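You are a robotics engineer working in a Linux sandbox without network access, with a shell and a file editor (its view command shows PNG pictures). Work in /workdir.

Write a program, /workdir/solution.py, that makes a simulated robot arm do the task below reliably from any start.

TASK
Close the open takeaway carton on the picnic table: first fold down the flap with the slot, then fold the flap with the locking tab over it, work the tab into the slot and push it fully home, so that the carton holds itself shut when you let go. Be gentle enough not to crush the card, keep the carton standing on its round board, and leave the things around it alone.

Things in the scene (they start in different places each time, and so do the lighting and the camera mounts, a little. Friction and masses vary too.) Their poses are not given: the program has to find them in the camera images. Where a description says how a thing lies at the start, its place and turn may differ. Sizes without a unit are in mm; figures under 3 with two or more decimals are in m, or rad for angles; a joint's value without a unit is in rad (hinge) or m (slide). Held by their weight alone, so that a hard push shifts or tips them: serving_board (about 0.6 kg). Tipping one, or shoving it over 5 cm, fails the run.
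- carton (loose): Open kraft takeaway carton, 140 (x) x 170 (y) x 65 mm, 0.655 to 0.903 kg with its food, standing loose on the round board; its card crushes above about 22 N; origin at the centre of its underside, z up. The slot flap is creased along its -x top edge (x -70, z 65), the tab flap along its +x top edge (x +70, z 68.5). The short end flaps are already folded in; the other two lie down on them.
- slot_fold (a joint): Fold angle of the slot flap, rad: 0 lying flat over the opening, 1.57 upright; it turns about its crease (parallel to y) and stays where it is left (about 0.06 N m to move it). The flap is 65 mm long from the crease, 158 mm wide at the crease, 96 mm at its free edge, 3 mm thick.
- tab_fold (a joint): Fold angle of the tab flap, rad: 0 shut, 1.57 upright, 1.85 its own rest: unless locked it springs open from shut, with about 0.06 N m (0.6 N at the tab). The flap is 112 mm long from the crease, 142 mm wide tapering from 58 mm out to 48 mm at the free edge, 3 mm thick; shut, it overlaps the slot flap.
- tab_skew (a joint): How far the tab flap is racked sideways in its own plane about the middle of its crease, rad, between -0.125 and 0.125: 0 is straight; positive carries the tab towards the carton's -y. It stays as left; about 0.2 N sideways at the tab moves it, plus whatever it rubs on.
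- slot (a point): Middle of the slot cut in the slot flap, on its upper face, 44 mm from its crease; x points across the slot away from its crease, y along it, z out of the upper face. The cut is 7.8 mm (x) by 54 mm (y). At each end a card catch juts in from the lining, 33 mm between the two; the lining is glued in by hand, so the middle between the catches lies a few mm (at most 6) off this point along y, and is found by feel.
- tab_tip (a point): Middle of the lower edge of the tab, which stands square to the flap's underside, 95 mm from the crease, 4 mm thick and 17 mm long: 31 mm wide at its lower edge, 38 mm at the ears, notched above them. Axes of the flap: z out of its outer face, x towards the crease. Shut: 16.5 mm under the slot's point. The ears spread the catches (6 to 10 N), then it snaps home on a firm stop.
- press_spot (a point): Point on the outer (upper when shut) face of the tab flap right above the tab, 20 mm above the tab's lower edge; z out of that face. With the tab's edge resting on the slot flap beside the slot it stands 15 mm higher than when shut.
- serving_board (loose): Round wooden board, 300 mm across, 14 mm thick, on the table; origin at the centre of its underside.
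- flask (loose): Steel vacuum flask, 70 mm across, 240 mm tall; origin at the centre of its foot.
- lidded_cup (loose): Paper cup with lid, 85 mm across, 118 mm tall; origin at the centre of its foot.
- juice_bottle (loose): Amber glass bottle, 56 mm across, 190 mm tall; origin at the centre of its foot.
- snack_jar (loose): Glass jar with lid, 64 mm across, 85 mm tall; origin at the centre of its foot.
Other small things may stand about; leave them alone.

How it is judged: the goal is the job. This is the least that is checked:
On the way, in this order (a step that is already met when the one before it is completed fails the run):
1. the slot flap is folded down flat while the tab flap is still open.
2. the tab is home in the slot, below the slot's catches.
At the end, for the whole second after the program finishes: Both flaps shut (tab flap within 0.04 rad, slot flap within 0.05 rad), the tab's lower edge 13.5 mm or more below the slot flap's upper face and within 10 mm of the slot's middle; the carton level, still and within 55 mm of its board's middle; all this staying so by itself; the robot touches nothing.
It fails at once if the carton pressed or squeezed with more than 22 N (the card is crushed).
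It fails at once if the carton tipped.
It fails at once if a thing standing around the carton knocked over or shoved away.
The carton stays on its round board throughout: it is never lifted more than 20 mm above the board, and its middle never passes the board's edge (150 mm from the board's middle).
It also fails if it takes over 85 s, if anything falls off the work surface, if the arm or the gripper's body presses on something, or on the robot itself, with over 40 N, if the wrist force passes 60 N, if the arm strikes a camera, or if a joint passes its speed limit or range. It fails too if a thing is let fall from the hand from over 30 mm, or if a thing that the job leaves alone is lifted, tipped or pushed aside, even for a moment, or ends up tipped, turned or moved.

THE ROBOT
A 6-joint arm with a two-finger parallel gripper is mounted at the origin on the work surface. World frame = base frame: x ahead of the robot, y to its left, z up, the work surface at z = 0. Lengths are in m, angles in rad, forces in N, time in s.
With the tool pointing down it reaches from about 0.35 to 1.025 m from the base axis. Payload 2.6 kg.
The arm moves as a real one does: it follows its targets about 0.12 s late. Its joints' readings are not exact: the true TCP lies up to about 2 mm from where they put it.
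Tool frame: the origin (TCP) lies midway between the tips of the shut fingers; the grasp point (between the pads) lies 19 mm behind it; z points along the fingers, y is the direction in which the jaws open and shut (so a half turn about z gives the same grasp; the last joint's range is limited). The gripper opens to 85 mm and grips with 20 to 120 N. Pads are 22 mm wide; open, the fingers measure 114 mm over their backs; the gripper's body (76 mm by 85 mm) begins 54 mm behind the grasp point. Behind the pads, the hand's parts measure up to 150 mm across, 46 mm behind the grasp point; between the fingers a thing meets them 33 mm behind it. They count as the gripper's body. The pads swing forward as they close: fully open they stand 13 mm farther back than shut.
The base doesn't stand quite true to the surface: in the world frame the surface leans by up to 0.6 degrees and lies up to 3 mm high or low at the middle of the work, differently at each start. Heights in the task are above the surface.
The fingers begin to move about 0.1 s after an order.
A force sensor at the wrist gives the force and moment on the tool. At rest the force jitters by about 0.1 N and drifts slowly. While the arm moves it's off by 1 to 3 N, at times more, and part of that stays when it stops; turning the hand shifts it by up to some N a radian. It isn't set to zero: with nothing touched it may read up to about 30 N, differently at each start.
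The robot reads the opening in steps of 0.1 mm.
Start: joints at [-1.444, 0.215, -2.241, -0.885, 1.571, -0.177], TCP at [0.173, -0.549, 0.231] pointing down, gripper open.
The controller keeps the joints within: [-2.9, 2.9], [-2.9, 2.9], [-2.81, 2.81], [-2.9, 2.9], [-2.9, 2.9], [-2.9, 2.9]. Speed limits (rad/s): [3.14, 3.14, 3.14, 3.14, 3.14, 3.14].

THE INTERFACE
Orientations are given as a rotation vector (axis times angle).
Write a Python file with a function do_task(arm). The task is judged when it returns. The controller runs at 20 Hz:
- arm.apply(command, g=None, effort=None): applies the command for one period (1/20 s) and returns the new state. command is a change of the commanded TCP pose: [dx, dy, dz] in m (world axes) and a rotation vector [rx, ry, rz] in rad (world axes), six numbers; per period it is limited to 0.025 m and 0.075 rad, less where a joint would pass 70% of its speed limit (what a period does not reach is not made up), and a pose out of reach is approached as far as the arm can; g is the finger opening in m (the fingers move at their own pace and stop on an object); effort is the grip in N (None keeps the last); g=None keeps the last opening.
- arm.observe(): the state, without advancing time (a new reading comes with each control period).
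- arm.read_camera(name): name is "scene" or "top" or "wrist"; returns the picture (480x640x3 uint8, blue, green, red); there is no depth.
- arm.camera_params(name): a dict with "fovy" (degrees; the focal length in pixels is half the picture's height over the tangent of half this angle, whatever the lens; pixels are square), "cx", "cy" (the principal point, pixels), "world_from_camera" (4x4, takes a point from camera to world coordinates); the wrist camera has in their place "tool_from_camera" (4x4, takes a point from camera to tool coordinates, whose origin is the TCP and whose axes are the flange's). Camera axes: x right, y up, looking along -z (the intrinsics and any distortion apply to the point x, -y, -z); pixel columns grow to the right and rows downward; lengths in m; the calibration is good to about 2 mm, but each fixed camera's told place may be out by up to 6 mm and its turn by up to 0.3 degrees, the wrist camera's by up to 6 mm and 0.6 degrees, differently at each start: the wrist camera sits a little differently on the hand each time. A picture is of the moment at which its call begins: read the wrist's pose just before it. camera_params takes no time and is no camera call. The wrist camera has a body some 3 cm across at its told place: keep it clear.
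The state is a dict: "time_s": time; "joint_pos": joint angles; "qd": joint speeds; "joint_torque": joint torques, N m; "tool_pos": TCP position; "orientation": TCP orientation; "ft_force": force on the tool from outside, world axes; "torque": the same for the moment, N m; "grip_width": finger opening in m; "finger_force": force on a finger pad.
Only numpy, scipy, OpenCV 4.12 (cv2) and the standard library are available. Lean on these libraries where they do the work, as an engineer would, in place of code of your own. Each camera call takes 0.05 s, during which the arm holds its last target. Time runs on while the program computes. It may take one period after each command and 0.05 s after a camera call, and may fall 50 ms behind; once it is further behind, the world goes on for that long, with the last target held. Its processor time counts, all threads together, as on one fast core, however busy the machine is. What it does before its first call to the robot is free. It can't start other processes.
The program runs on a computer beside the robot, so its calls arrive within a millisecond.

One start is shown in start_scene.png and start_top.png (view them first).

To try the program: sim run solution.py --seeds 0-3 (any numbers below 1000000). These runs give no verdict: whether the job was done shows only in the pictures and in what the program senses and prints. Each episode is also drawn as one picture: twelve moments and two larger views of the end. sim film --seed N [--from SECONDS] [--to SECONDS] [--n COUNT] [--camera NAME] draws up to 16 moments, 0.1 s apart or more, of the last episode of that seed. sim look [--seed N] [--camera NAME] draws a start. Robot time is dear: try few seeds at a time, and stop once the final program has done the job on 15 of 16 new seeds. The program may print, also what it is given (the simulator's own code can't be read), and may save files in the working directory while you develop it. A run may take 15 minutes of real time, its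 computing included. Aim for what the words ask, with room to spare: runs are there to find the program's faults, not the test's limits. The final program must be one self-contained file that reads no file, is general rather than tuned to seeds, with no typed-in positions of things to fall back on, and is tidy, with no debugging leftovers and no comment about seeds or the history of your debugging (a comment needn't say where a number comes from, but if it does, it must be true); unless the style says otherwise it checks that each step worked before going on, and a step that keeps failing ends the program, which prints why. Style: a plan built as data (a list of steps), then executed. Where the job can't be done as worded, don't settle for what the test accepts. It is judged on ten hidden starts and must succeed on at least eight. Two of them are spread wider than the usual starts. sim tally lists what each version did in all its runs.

View /workdir/start_scene.png

View /workdir/start_top.png

```bash
cd /workdir; ls -la; sim --help; sim run --help; sim look --help; sim film --help; nproc
```

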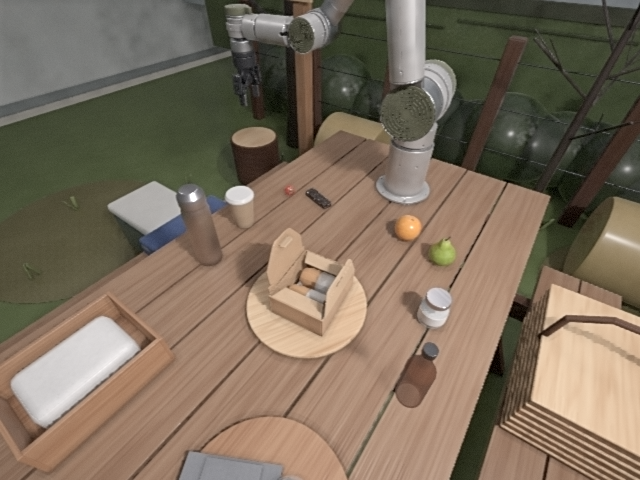

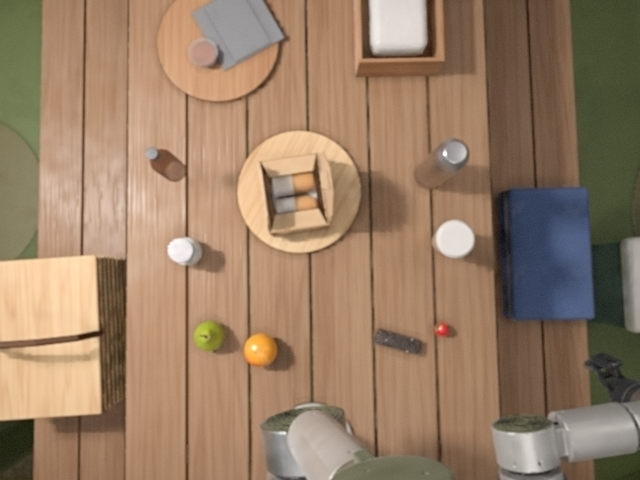

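```text
total 800
drwxr-xr-x  3 agent agent   4096 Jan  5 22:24 .
drwxr-xr-x 23 root  root    4096 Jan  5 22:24 ..
drwxr-xr-x  2 agent agent   4096 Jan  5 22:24 pics
-rw-r--r--  1 agent agent 440592 Jan  1  1970 start_scene.png
-rw-r--r--  1 agent agent 362963 Jan  1  1970 start_top.png
usage: sim [-h] {run,look,film,tally} ...

positional arguments:
  {run,look,film,tally}

options:
  -h, --help            show this help message and exit
usage: sim run [-h] [--seeds SEEDS] [--film] program

positional arguments:
  program

options:
  -h, --help     show this help message and exit
  --seeds SEEDS
  --film
usage: sim look [-h] [--seed SEED] [--camera CAMERA]

options:
  -h, --help       show this help message and exit
  --seed SEED
  --camera CAMERA
usage: sim film [-h] [--seed SEED] [--from START] [--to STOP] [--n N]
                [--camera CAMERA]

options:
  -h, --help       show this help message and exit
  --seed SEED
  --from START
  --to STOP
  --n N
  --camera CAMERA
4
```

```bash
cd /workdir; for s in 0 1 2 3 4 5 6 7 8 9 10 11; do sim look --seed $s --camera top; done; sim look --seed 0 --camera wrist; ls pics; python3 -c "import cv2,scipy;print(cv2.__version__,scipy.__version__)"; python3 -c "import matplotlib"; sim tally
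```

```text
picture: /workdir/pics/look_1.png
picture: /workdir/pics/look_2.png
picture: /workdir/pics/look_3.png
picture: /workdir/pics/look_4.png
picture: /workdir/pics/look_5.png
picture: /workdir/pics/look_6.png
picture: /workdir/pics/look_7.png
picture: /workdir/pics/look_8.png
picture: /workdir/pics/look_9.png
picture: /workdir/pics/look_10.png
picture: /workdir/pics/look_11.png
picture: /workdir/pics/look_12.png
picture: /workdir/pics/look_13.png
look_1.png
look_10.png
look_11.png
look_12.png
look_13.png
look_2.png
look_3.png
look_4.png
look_5.png
look_6.png
look_7.png
look_8.png
look_9.png
4.12.0 1.16.1
no runs yet
Traceback (most recent call last):
  File "<string>", line 1, in <module>
    import matplotlib
ModuleNotFoundError: No module named 'matplotlib'
```

```bash
cd /workdir; python3 -c "
import cv2,numpy as np
I=[cv2.imread(f'pics/look_{i}.png') for i in range(1,13)]
print(I[0].shape)
I=[i[20:400,70:570] for i in I]
cv2.imwrite('m.png',np.vstack([np.hstack(I[k:k+4]) for k in (0,4,8)]))"
```

View /workdir/m.png

View /workdir/pics/look_13.png

```text
(480, 640, 3)
```

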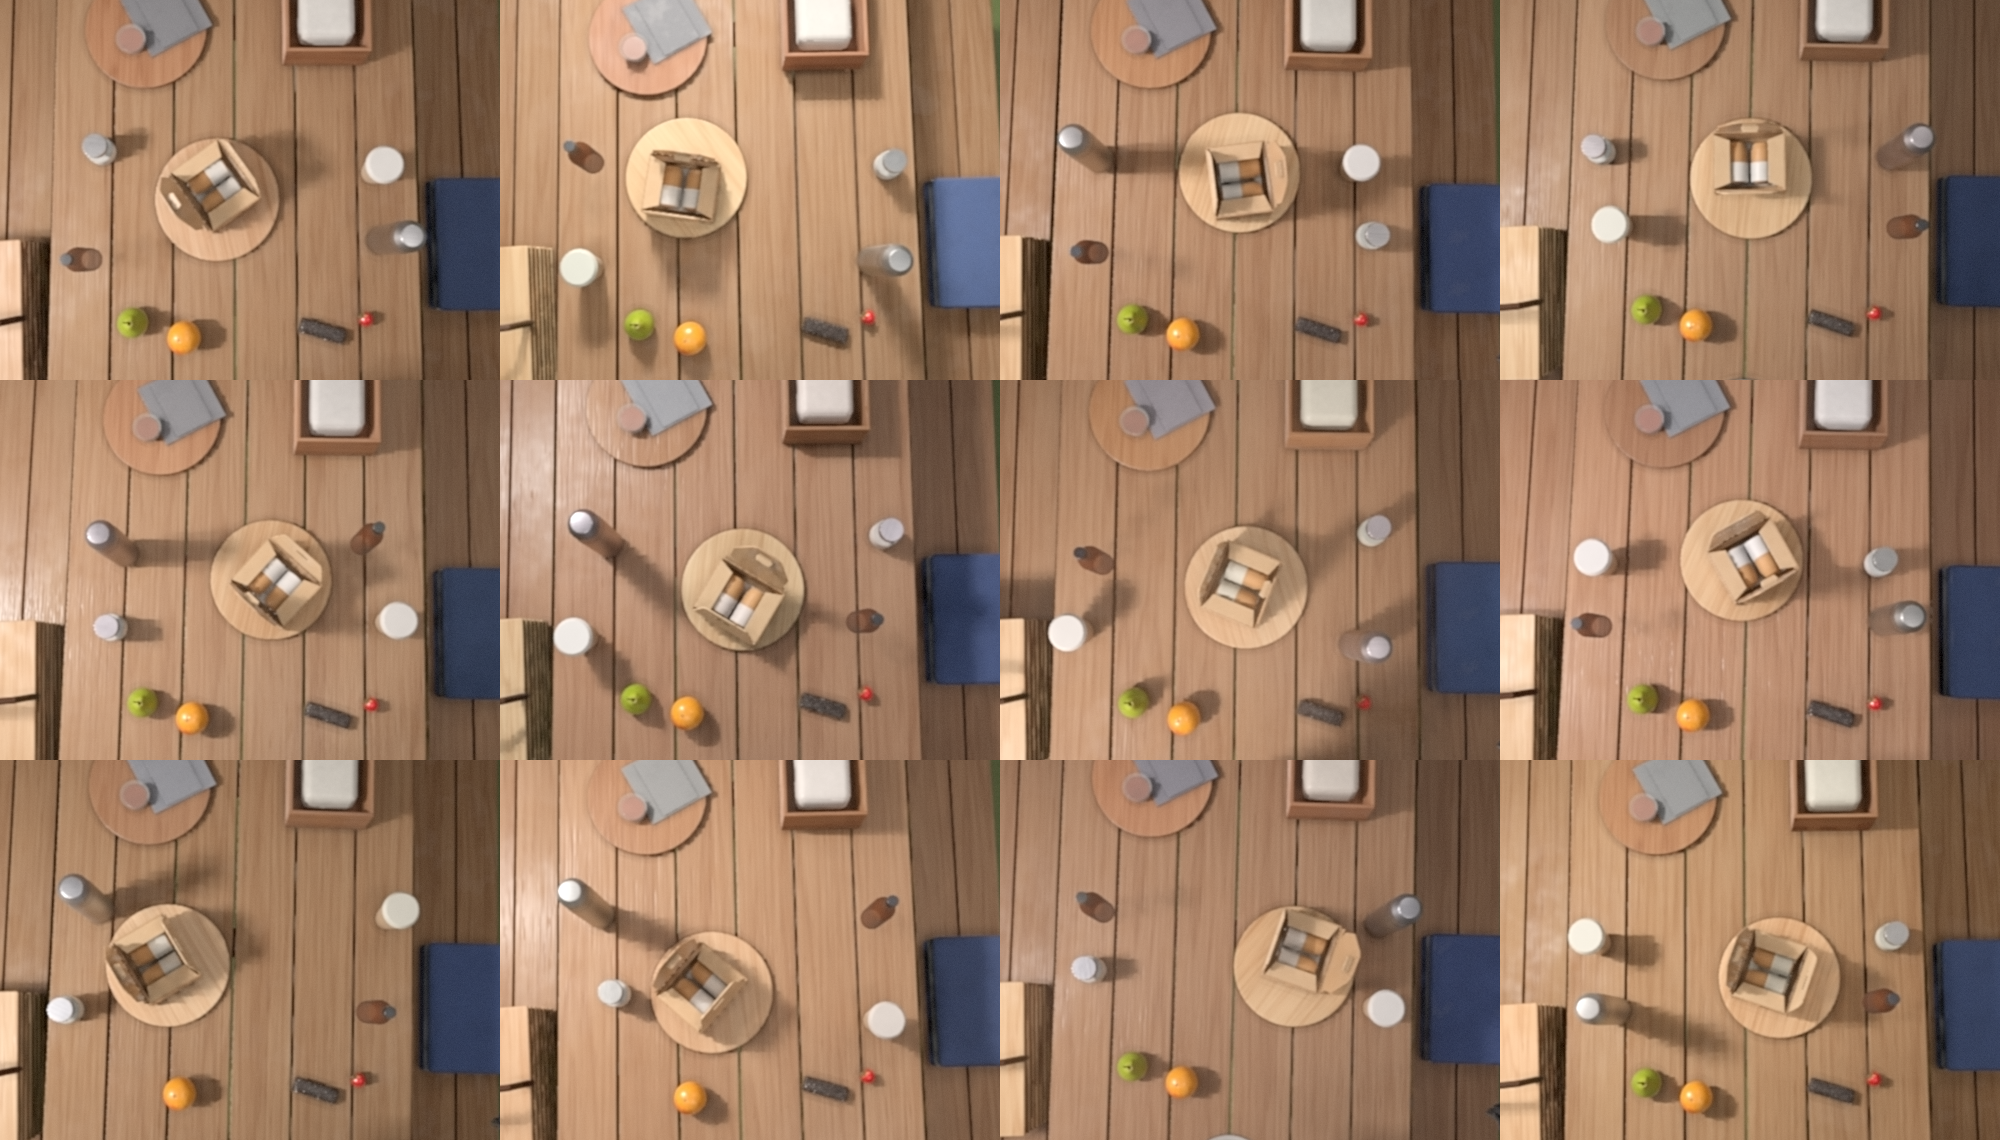

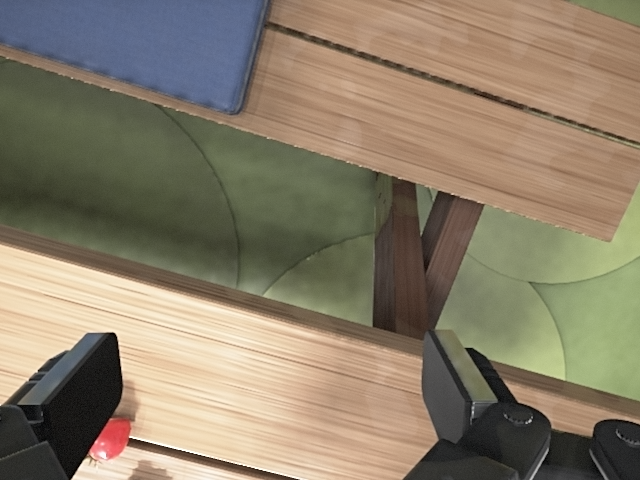

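```bash
cd /workdir; mkdir -p d; cat > p0.py <<'E'
import numpy as np, cv2, pickle, time
def do_task(arm):
    np.set_printoptions(precision=4,suppress=True)
    print(arm.observe())
    D={}
    for n in ('scene','top','wrist'):
        p=arm.camera_params(n); print(n,p)
        D[n]=(p,arm.read_camera(n))
    pickle.dump(D,open('d/p0.pkl','wb'))
E
sim run p0.py --seeds 0; ls d
```

```text
seed 0: ran (1.45 s)
  peaks (forces smoothed over 0.04 s; joint_speed as a share of its limit): {'wrist_N': 0.06, 'joint_speed': 0.0}
  printed:
    {'time_s': 0.0, 'joint_pos': array([-1.4435,  0.215 , -2.2467, -0.8806,  1.5708, -0.1776]), 'qd': array([ 0.0006, -0.0001, -0.0022, -0.0007, -0.0011, -0.    ]), 'joint_torque': array([ -0.2924, -56.4008,  21.8836,  -6.5581,  -0.0076,   0.0248]), 'tool_pos': array([ 0.1721, -0.5444,  0.2276]), 'orientation': array([-2.527 ,  1.8539,  0.0111]), 'ft_force': array([ 2.5195,  4.8275, -8.0851]), 'torque': array([ 0.161 , -0.0092,  0.0452]), 'finger_force': 0.0, 'grip_width': 0.085347}
    scene {'fovy': 72.73580916094593, 'cx': 318.83608585471, 'cy': 242.55385436379086, 'world_from_camera': array([[-0.5841, -0.5706,  0.5773,  0.9678],
           [ 0.8116, -0.4216,  0.4044,  0.3395],
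           [ 0.0126,  0.7047,  0.7093,  0.7141],
           [ 0.    ,  0.    ,  0.    ,  1.    ]])}
    top {'fovy': 49.70171223201495, 'cx': 310.9521735678372, 'cy': 239.4522961728574, 'world_from_camera': array([[-0.0074,  0.9971, -0.0763,  0.4112],
           [-1.    , -0.0076, -0.0029, -0.0174],
           [-0.0034,  0.0763,  0.9971,  1.2651],
           [ 0.    ,  0.    ,  0.    ,  1.    ]])}
    wrist {'fovy': 51.35398232185816, 'cx': 313.0025949379843, 'cy': 240.09514421318204, 'tool_from_camera': array([[-0.0005,  0.9645,  0.2641,  0.0664],
           [ 1.    ,  0.0006, -0.0002,  0.0129],
           [-0.0004,  0.2641, -0.9645, -0.1436],
           [ 0.    ,  0.    ,  0.    ,  1.    ]])}
1 run
p0.pkl
```

```bash
cd /workdir; cat > p1.py <<'E'
import numpy as np, cv2, pickle, time, glob
from scipy.spatial.transform import Rotation as Rot
def down(yaw): return Rot.from_euler('z',yaw)*Rot.from_euler('x',np.pi)
def proj(p,T,P):
    c=(P-T[:3,3])@T[:3,:3]; f=240/np.tan(np.radians(p['fovy'])/2)
    return np.stack([p['cx']+f*c[...,0]/-c[...,2],p['cy']-f*c[...,1]/-c[...,2]],-1)
def move(arm,p,R,v=0.35,w=1.0):
    s=arm.observe(); d=p-s['tool_pos']; r=(R*Rot.from_rotvec(s['orientation']).inv()).as_rotvec()
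    n=int(max(np.linalg.norm(d)/v,np.linalg.norm(r)/w,0.3)*20*1.5)
    u=np.linspace(0,1,n+1); u=3*u*u-2*u**3
    for k in np.diff(u): arm.apply(np.r_[d,r]*k,g=0)
    for k in range(8): s=arm.apply(np.zeros(6))
    print('err',(p-s['tool_pos'])*1000,(R*Rot.from_rotvec(s['orientation']).inv()).as_rotvec(),s['joint_pos'],s['ft_force'])
def do_task(arm):
    np.set_printoptions(precision=4,suppress=True)
    D={}
    for n in ('scene','top'):
        D[n]=(arm.camera_params(n),arm.read_camera(n))
    p,im=D['top']
    xs=np.arange(0.2,1.05,0.002); ys=np.arange(-0.5,0.5,0.002)
    X,Y=np.meshgrid(xs,ys,indexing='ij')
    uv=proj(p,p['world_from_camera'],np.stack([X,Y,X*0+0.014],-1)).astype('f4')
    g=cv2.remap(im,uv,None,cv2.INTER_LINEAR)[...,1].astype('f4')
    gx=cv2.Sobel(g,-1,1,0);gy=cv2.Sobel(g,-1,0,1);m=gx*gx+gy*gy+400
    a=np.arange(-80,81);A,B=np.meshgrid(a,a);r=np.hypot(A,B)+1e-6;ring=np.exp(-(r-75)**2/2)
    S=cv2.filter2D((gx*gx-gy*gy)/m,-1,ring*(A*A-B*B)/r**2)+cv2.filter2D(2*gx*gy/m,-1,ring*2*A*B/r**2)
    S[X>0.85]=0
    i=np.unravel_index(S.argmax(),S.shape); c=np.array([X[i],Y[i],0]); print(c)
    s=arm.observe()
    move(arm,s['tool_pos']+[0,0,0.1],down(-1.26))
    D['w']=[]
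    for yaw in (-1.57,0,1.57):
        move(arm,c+[0.03*np.cos(yaw),0.03*np.sin(yaw),0.30 if yaw<0 else 0.26],down(yaw))
        s=arm.observe(); D['w'].append((s,arm.camera_params('wrist'),arm.read_camera('wrist')))
    pickle.dump(D,open('d/a_%.4f.pkl'%D['top'][0]['fovy'],'wb')); print(D['top'][0]['fovy'])
E
sim run p1.py --seeds 0-2; ls d; python3 -c "
import pickle,glob,cv2,numpy as np
R=[np.hstack([w[2] for w in pickle.load(open(f,'rb'))['w']]) for f in sorted(glob.glob('d/a_*'))]
cv2.imwrite('m.png',np.vstack(R))"
```

View /workdir/m.png

```text
seed 0: ran (11.2 s)
  peaks (forces smoothed over 0.04 s; joint_speed as a share of its limit): {'wrist_N': 2.5, 'joint_speed': 0.31}
  printed:
    [0.558 0.046 0.   ]
    err [-0.268   2.9546 -3.0864] [0.0091 0.0011 0.0009] [-1.4436  0.0306 -2.1118 -0.5808  1.5708 -0.1827] [ 2.2919  4.4669 -8.3309]
    err [ 0.0317  1.2101 -0.7196] [ 0.0006 -0.0002 -0.0005] [-0.1561  0.0438 -2.1888 -0.6617  1.5701  1.4133] [ 2.9007  4.7144 -8.0493]
    err [-0.2278  0.1549  0.2503] [ 0.0007  0.     -0.    ] [-0.0949  0.1848 -2.1686 -0.7827  1.5701 -0.0949] [ 0.6699  4.0283 -8.06  ]
    err [-0.2497 -0.1003 -0.3328] [-0.0002 -0.0006 -0.0002] [-0.0458  0.1305 -2.2345 -0.7936  1.5709 -1.616 ] [ 1.5388  1.844  -7.9513]
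    49.70171223201495
seed 1: ran (11.65 s)
  peaks (forces smoothed over 0.04 s; joint_speed as a share of its limit): {'wrist_N': 3.55, 'joint_speed': 0.31}
  printed:
    [0.612 0.136 0.   ]
    err [-0.5308  3.5639 -3.9881] [0.0108 0.0014 0.0005] [-1.4435  0.0341 -2.1178 -0.592   1.5708 -0.183 ] [ 0.583  -4.2351 -2.7524]
    err [-0.0783  1.3973 -3.4013] [ 0.0055 -0.0007 -0.0003] [ 0.0072  0.1736 -2.0287 -0.6308  1.5653  1.5769] [ 0.1353 -4.6947 -2.8935]
    err [ 0.1042 -0.0835  0.5801] [ 0.0009 -0.0012 -0.0001] [ 0.0538  0.3113 -1.9916 -0.7309  1.57    0.0537] [ 0.7341 -3.2479 -2.6598]
    err [-0.4153 -0.0829 -0.5818] [-0.001  -0.0003 -0.0003] [ 0.1037  0.2687 -2.0504 -0.7481  1.5718 -1.4665] [-0.1252 -2.7161 -2.7799]
    49.70171223201495
seed 2: ran (11.2 s)
  peaks (forces smoothed over 0.04 s; joint_speed as a share of its limit): {'wrist_N': 2.52, 'joint_speed': 0.31}
  printed:
    [ 0.628 -0.008  0.   ]
    err [-0.0414  0.3731 -0.9204] [0.0042 0.0006 0.0007] [-1.4435  0.0318 -2.1053 -0.5706  1.5708 -0.1828] [-0.2684 -1.8573 -7.409 ]
    err [ 0.0588  0.9057 -0.3195] [ 0.      0.0002 -0.0004] [-0.224   0.1943 -2.0133 -0.6371  1.5708  1.3456] [-0.2514 -2.018  -6.9035]
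    err [ 0.0457 -0.2346  0.6078] [-0.0002 -0.0008 -0.0001] [-0.1668  0.3146 -1.987  -0.73    1.5708 -0.1669] [-0.2981 -1.4643 -6.8793]
    err [-0.3246  0.4601 -0.4438] [ 0.0006  0.0004 -0.0002] [-0.1277  0.258  -2.0667 -0.7544  1.5703 -1.698 ] [-0.8071 -1.3995 -6.8709]
    49.70171223201495
seed 0 drawn, picture: /workdir/pics/film_4_0.png
seed 1 drawn, picture: /workdir/pics/film_4_1.png
seed 2 drawn, picture: /workdir/pics/film_4_2.png
3 run
a_49.7017.pkl
p0.pkl
```

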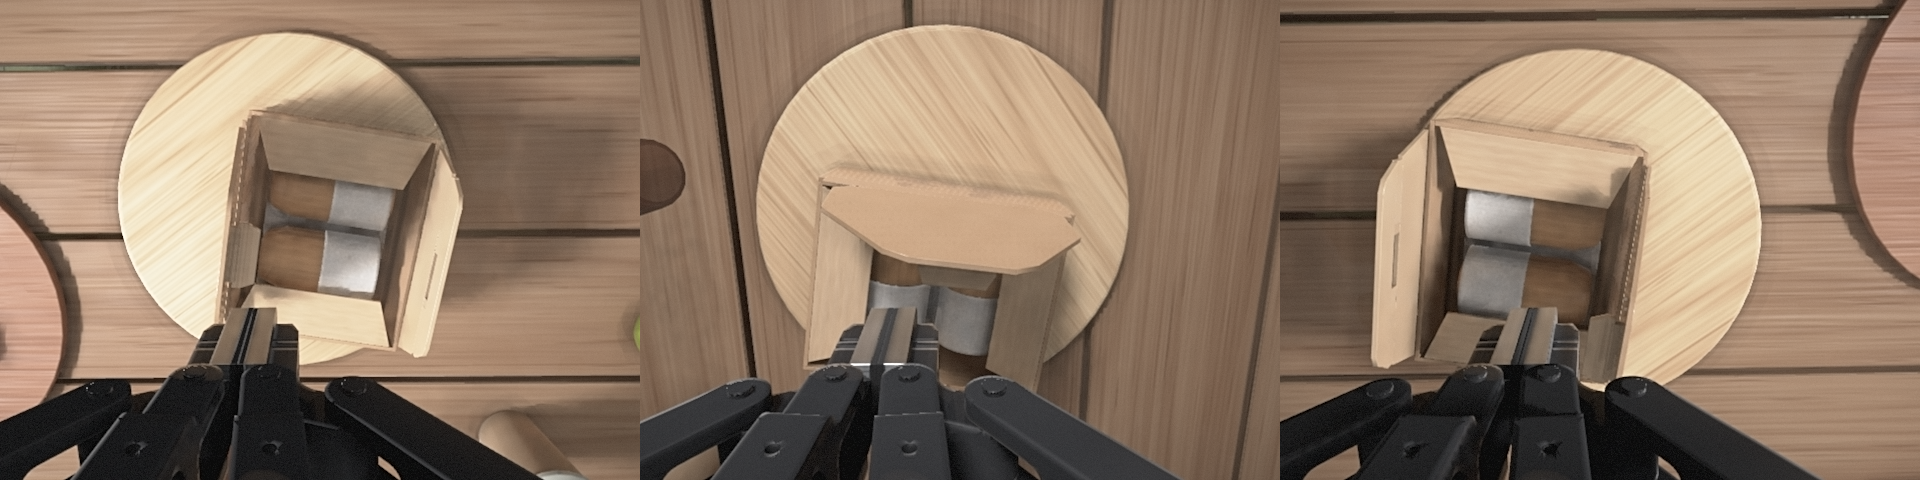

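```bash
cd /workdir; python3 -c "
import pickle,glob,cv2,numpy as np
D=pickle.load(open('d/a_49.7017.pkl','rb'))
W=[w[2] for w in D['w']]
z=lambda i:cv2.resize(i,(900,900),interpolation=cv2.INTER_CUBIC)
cv2.imwrite('m.png',np.vstack([np.hstack([z(W[0][80:380,190:490]),z(W[1][120:420,150:450])]),np.hstack([z(W[2][90:390,80:380]),z(D['scene'][1][220:420,260:460])])]))
print(D['w'][0][1],D['top'][0],D['scene'][0])"
```

View /workdir/m.png

```text
{'fovy': 51.35398232185816, 'cx': 313.0025949379843, 'cy': 240.09514421318204, 'tool_from_camera': array([[-4.77570013e-04,  9.64485195e-01,  2.64136481e-01,
         6.64278293e-02],
       [ 9.99999820e-01,  5.56249056e-04, -2.23081838e-04,
         1.28734172e-02],
       [-3.62084798e-04,  2.64136327e-01, -9.64485287e-01,
        -1.43598086e-01],
       [ 0.00000000e+00,  0.00000000e+00,  0.00000000e+00,
         1.00000000e+00]])} {'fovy': 49.70171223201495, 'cx': 310.9521735678372, 'cy': 239.4522961728574, 'world_from_camera': array([[-2.01470872e-02,  9.96749538e-01, -7.80029024e-02,
         4.04145227e-01],
       [-9.99795537e-01, -2.02203176e-02, -1.49025449e-04,
         9.22967560e-04],
       [-1.72578451e-03,  7.79839512e-02,  9.96953121e-01,
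         1.28420876e+00],
       [ 0.00000000e+00,  0.00000000e+00,  0.00000000e+00,
         1.00000000e+00]])} {'fovy': 72.73580916094593, 'cx': 318.83608585471, 'cy': 242.55385436379086, 'world_from_camera': array([[-0.54539519, -0.57567157,  0.6092178 ,  0.97600981],
       [ 0.83811097, -0.38381608,  0.38762768,  0.32241252],
       [ 0.01068135,  0.7220024 ,  0.6918081 ,  0.66696166],
       [ 0.        ,  0.        ,  0.        ,  1.        ]])}
```

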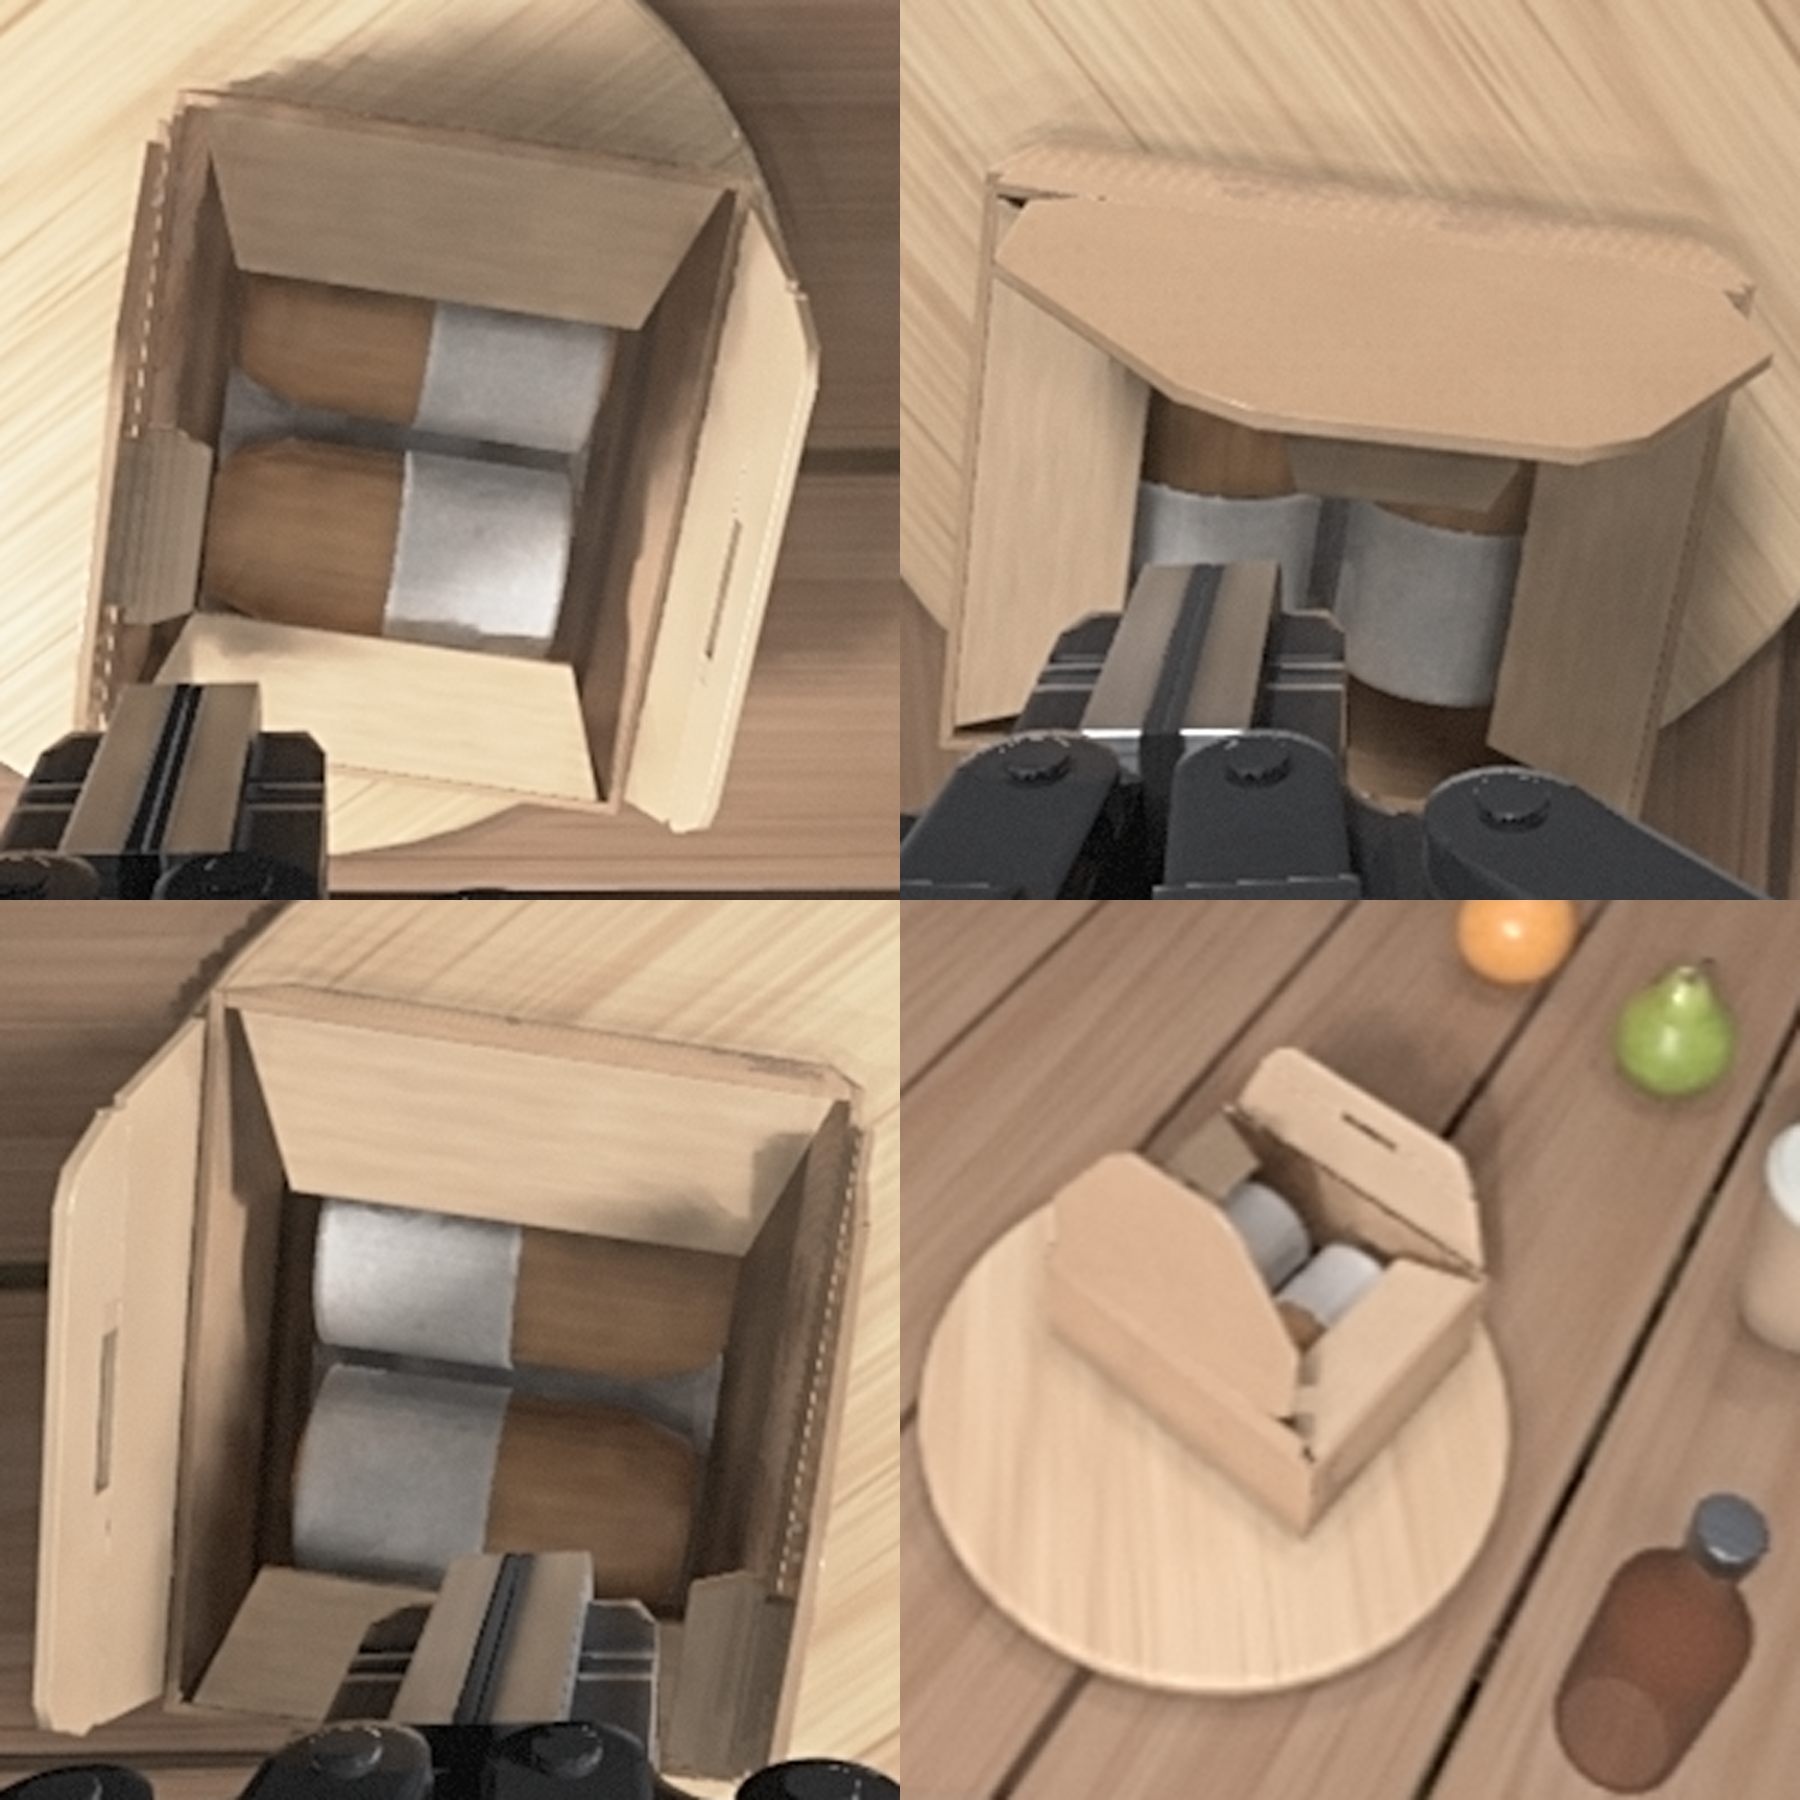

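```bash
cd /workdir; cat > tri.py <<'E'
import pickle,cv2,numpy as np
from p1 import *
from scipy.optimize import least_squares
np.set_printoptions(precision=1,suppress=True)
D=pickle.load(open('d/a_49.7017.pkl','rb'))
def T_(p,r):
    T=np.eye(4);T[:3,:3]=Rot.from_rotvec(r).as_matrix();T[:3,3]=p;return T
def px(v,u):
    o=[(190,80),(150-300,120),(80,90-300)][v]; return (np.array(u)+.5)/3-.5+o
K=[(0,(70,-85),(183,91)),(0,(-70,-85),(750,181)),(0,(-70,85),(618,811)),(2,(-70,85),(212,988)),(2,(70,85),(864,1088)),(2,(-70,-85),(166,1712)),(1,(70,85),(988,174)),(1,(70,-85),(1755,288)),(1,(-70,85),(941,745))]
def cam(v,q):
    s,p,_=D['w'][v];return p,T_(s['tool_pos'],s['orientation'])@p['tool_from_camera']@T_(q[4:7],q[7:10])
def pr(v,P,q):
    C=T_(q[:3],[0,0,q[3]]);return proj(*cam(v,q),np.array(P)/1000@C[:3,:3].T+C[:3,3])
f=lambda q:np.r_[np.concatenate([pr(v,[*P,65],q)-px(v,u) for v,P,u in K]),q[4:7]/.003,q[7:]/.006]
r=least_squares(f,[.6,.13,.014,0,0,0,0,0,0,0]);q=r.x;print(q*1000,r.fun)
F={'ef+-':[(0,(240,268))],'ef--':[(0,(640,328)),(2,(262,1568)),(1,(1488,745))],'ef++':[(0,(197,613)),(2,(745,1254))],'ef-+':[(0,(572,665)),(2,(290,1191))],
'slot-':[(0,(738,520)),(2,(102,1490))],'slot+':[(0,(708,657)),(2,(110,1333))]}
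for n,o in F.items():
    r=least_squares(lambda P:np.r_[np.concatenate([pr(v,P,q)-px(v,u) for v,u in o]),(P[2]-62)/100],[0,0,60.]);print(n,r.x,r.fun)
def rect(v,fn):
    a,b=np.meshgrid(np.arange(-100,100,.25),np.arange(-20,130,.25))
    im=cv2.remap(D['w'][v][2],pr(v,fn(a,b),q).astype('f4'),None,cv2.INTER_CUBIC)
    im[::40,::4]=(255,0,0);im[::4,::40]=(255,0,0);return im
tab=lambda t:lambda a,b:np.stack([70-b*np.cos(t)+3*np.sin(t),a,68.5+b*np.sin(t)+3*np.cos(t)],-1)
sl=lambda t:lambda a,b:np.stack([-70+b*np.cos(t),a,65+b*np.sin(t)],-1)
cv2.imwrite('m.png',np.vstack([np.hstack([rect(1,tab(1.85)),rect(2,sl(1.9))]),np.hstack([rect(0,sl(1.9)),rect(2,lambda a,b:np.stack([b-55,a,a*0+64],-1))])]))
E
python3 tri.py
```

View /workdir/m.png

```text
[ 583.3  132.1   12.9 -150.1    2.4    2.1    0.6    4.7   -6.2   -0.9] [-1.1 -0.1  1.  -0.1  0.1  0.2  0.2  0.4  0.   0.3 -0.1 -1.2  0.2 -0.1
 -0.3 -0.2  0.1  0.6  0.8  0.7  0.2  0.8 -1.  -0.1]
ef+- [ 50.5 -45.   62. ] [-0. -0.  0.]
ef-- [-50.  -45.4  65. ] [ 0.1  0.2 -0.2  0.1  0.1 -0.3  0. ]
ef++ [50.1 45.4 64.8] [-0.3 -0.  -0.3 -0.   0. ]
ef-+ [-49.9  44.7  66.1] [0.5 0.1 0.4 0.1 0. ]
slot- [-71.1 -11.8 110.7] [0.6 0.2 0.5 0.1 0.5]
slot+ [-70.8  21.1 112. ] [0.4 0.1 0.4 0.  0.5]
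```

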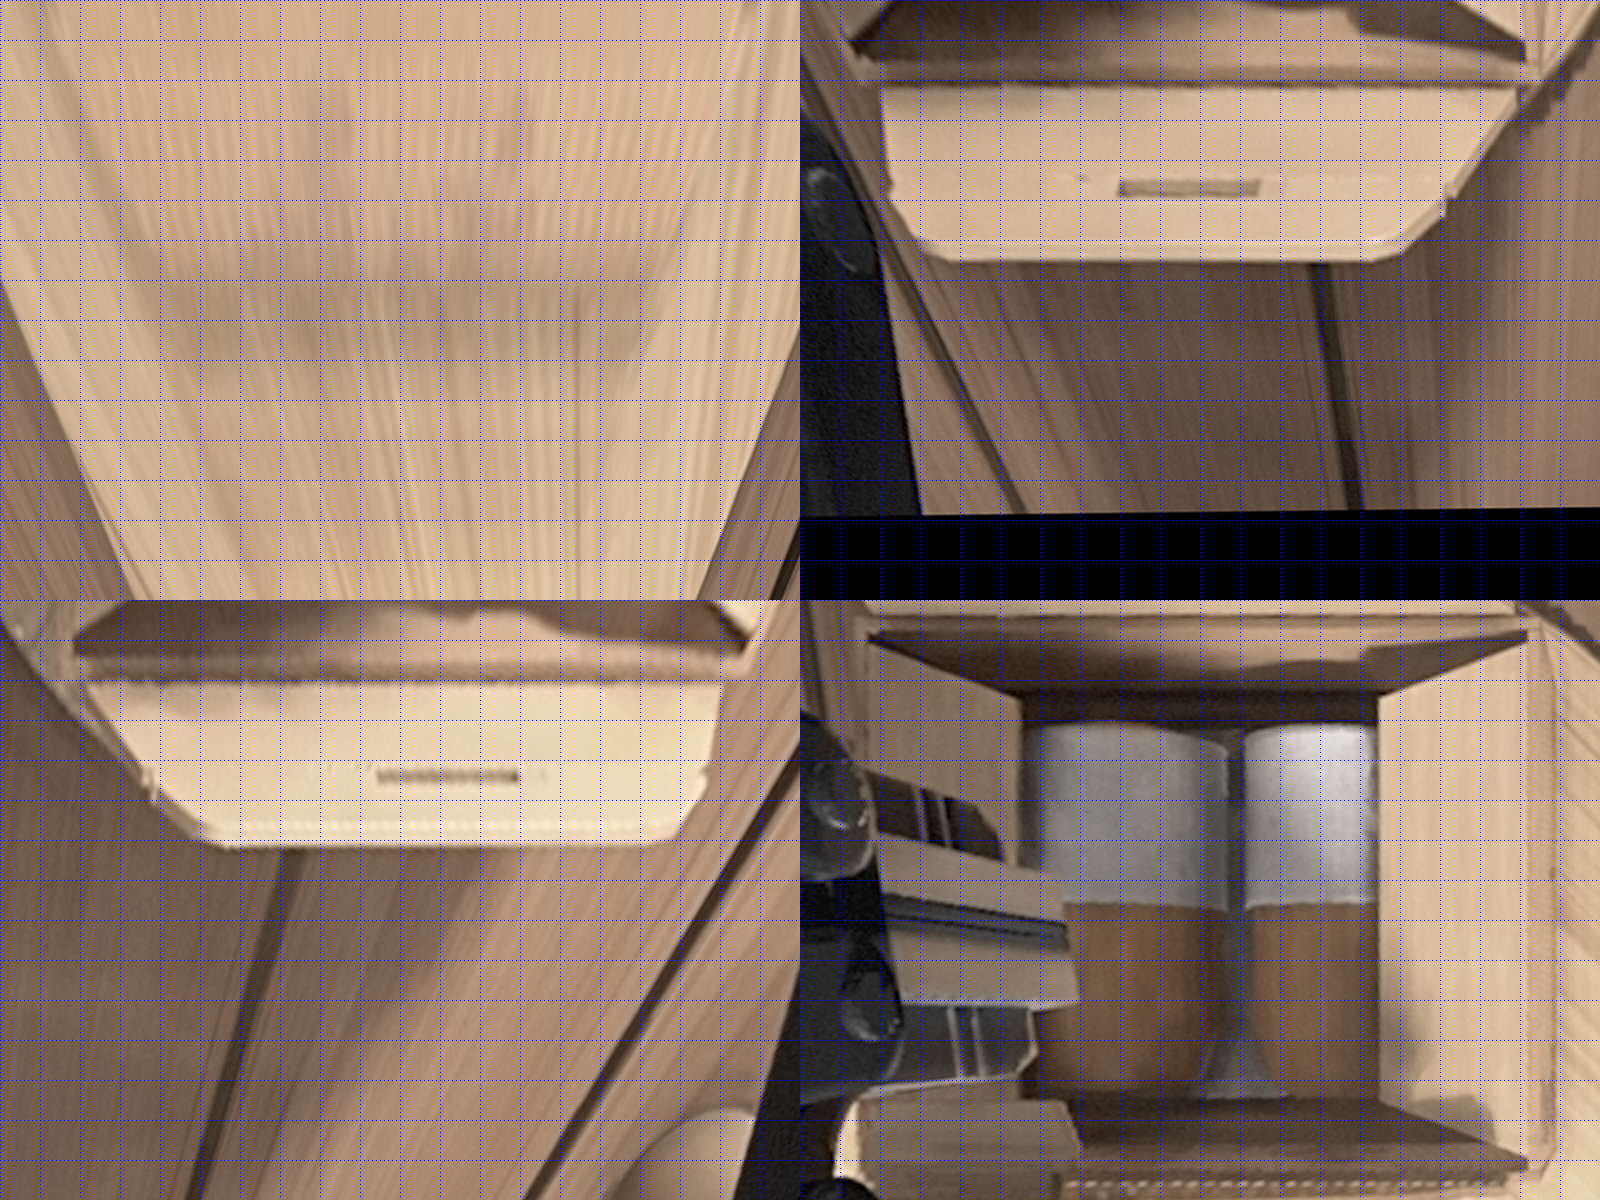

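```bash
cd /workdir; mv d/a_49.7017.pkl d/a_0612_0136.pkl; sed -i "s|'d/a_%.4f.pkl'%D\['top'\]\[0\]\['fovy'\]|'d/a_%04.0f_%04.0f.pkl'%(c[0]*1000,c[1]*1000)|; s/for yaw in (-1.57,0,1.57)/for yaw in (-1.57,0)/; s/0.03\*np/-0.01*np/g; s/0.30 if yaw<0 else 0.26/0.29/; s/^    print('err'.*//" p1.py; sim run p1.py --seeds 4-11 | grep -v picture; ls d
```

```text
seed 4: ran (8.15 s)
  peaks (forces smoothed over 0.04 s; joint_speed as a share of its limit): {'wrist_N': 3.57, 'joint_speed': 0.32}
  printed:
    [ 0.562 -0.064  0.   ]
    49.70171223201495
seed 5: ran (8.25 s)
  peaks (forces smoothed over 0.04 s; joint_speed as a share of its limit): {'wrist_N': 2.53, 'joint_speed': 0.32}
  printed:
    [ 0.52  -0.016  0.   ]
    49.70171223201495
seed 6: ran (8.25 s)
  peaks (forces smoothed over 0.04 s; joint_speed as a share of its limit): {'wrist_N': 2.51, 'joint_speed': 0.32}
  printed:
    [ 0.538 -0.028  0.   ]
    49.70171223201495
seed 7: ran (8.55 s)
  peaks (forces smoothed over 0.04 s; joint_speed as a share of its limit): {'wrist_N': 2.53, 'joint_speed': 0.32}
  printed:
    [0.602 0.016 0.   ]
    49.70171223201495
seed 8: ran (8.9 s)
  peaks (forces smoothed over 0.04 s; joint_speed as a share of its limit): {'wrist_N': 3.56, 'joint_speed': 0.32}
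  printed:
    [0.534 0.158 0.   ]
    49.70171223201495
seed 9: ran (8.45 s)
  peaks (forces smoothed over 0.04 s; joint_speed as a share of its limit): {'wrist_N': 2.49, 'joint_speed': 0.32}
  printed:
    [0.486 0.066 0.   ]
    49.70171223201495
seed 10: ran (7.75 s)
  peaks (forces smoothed over 0.04 s; joint_speed as a share of its limit): {'wrist_N': 3.58, 'joint_speed': 0.32}
  printed:
    [ 0.516 -0.148  0.   ]
    49.70171223201495
seed 11: ran (7.95 s)
  peaks (forces smoothed over 0.04 s; joint_speed as a share of its limit): {'wrist_N': 2.49, 'joint_speed': 0.32}
  printed:
    [ 0.508 -0.084  0.   ]
    49.70171223201495
8 run
a_0486_0066.pkl
a_0508_-084.pkl
a_0516_-148.pkl
a_0520_-016.pkl
a_0534_0158.pkl
a_0538_-028.pkl
a_0562_-064.pkl
a_0602_0016.pkl
a_0612_0136.pkl
p0.pkl
```

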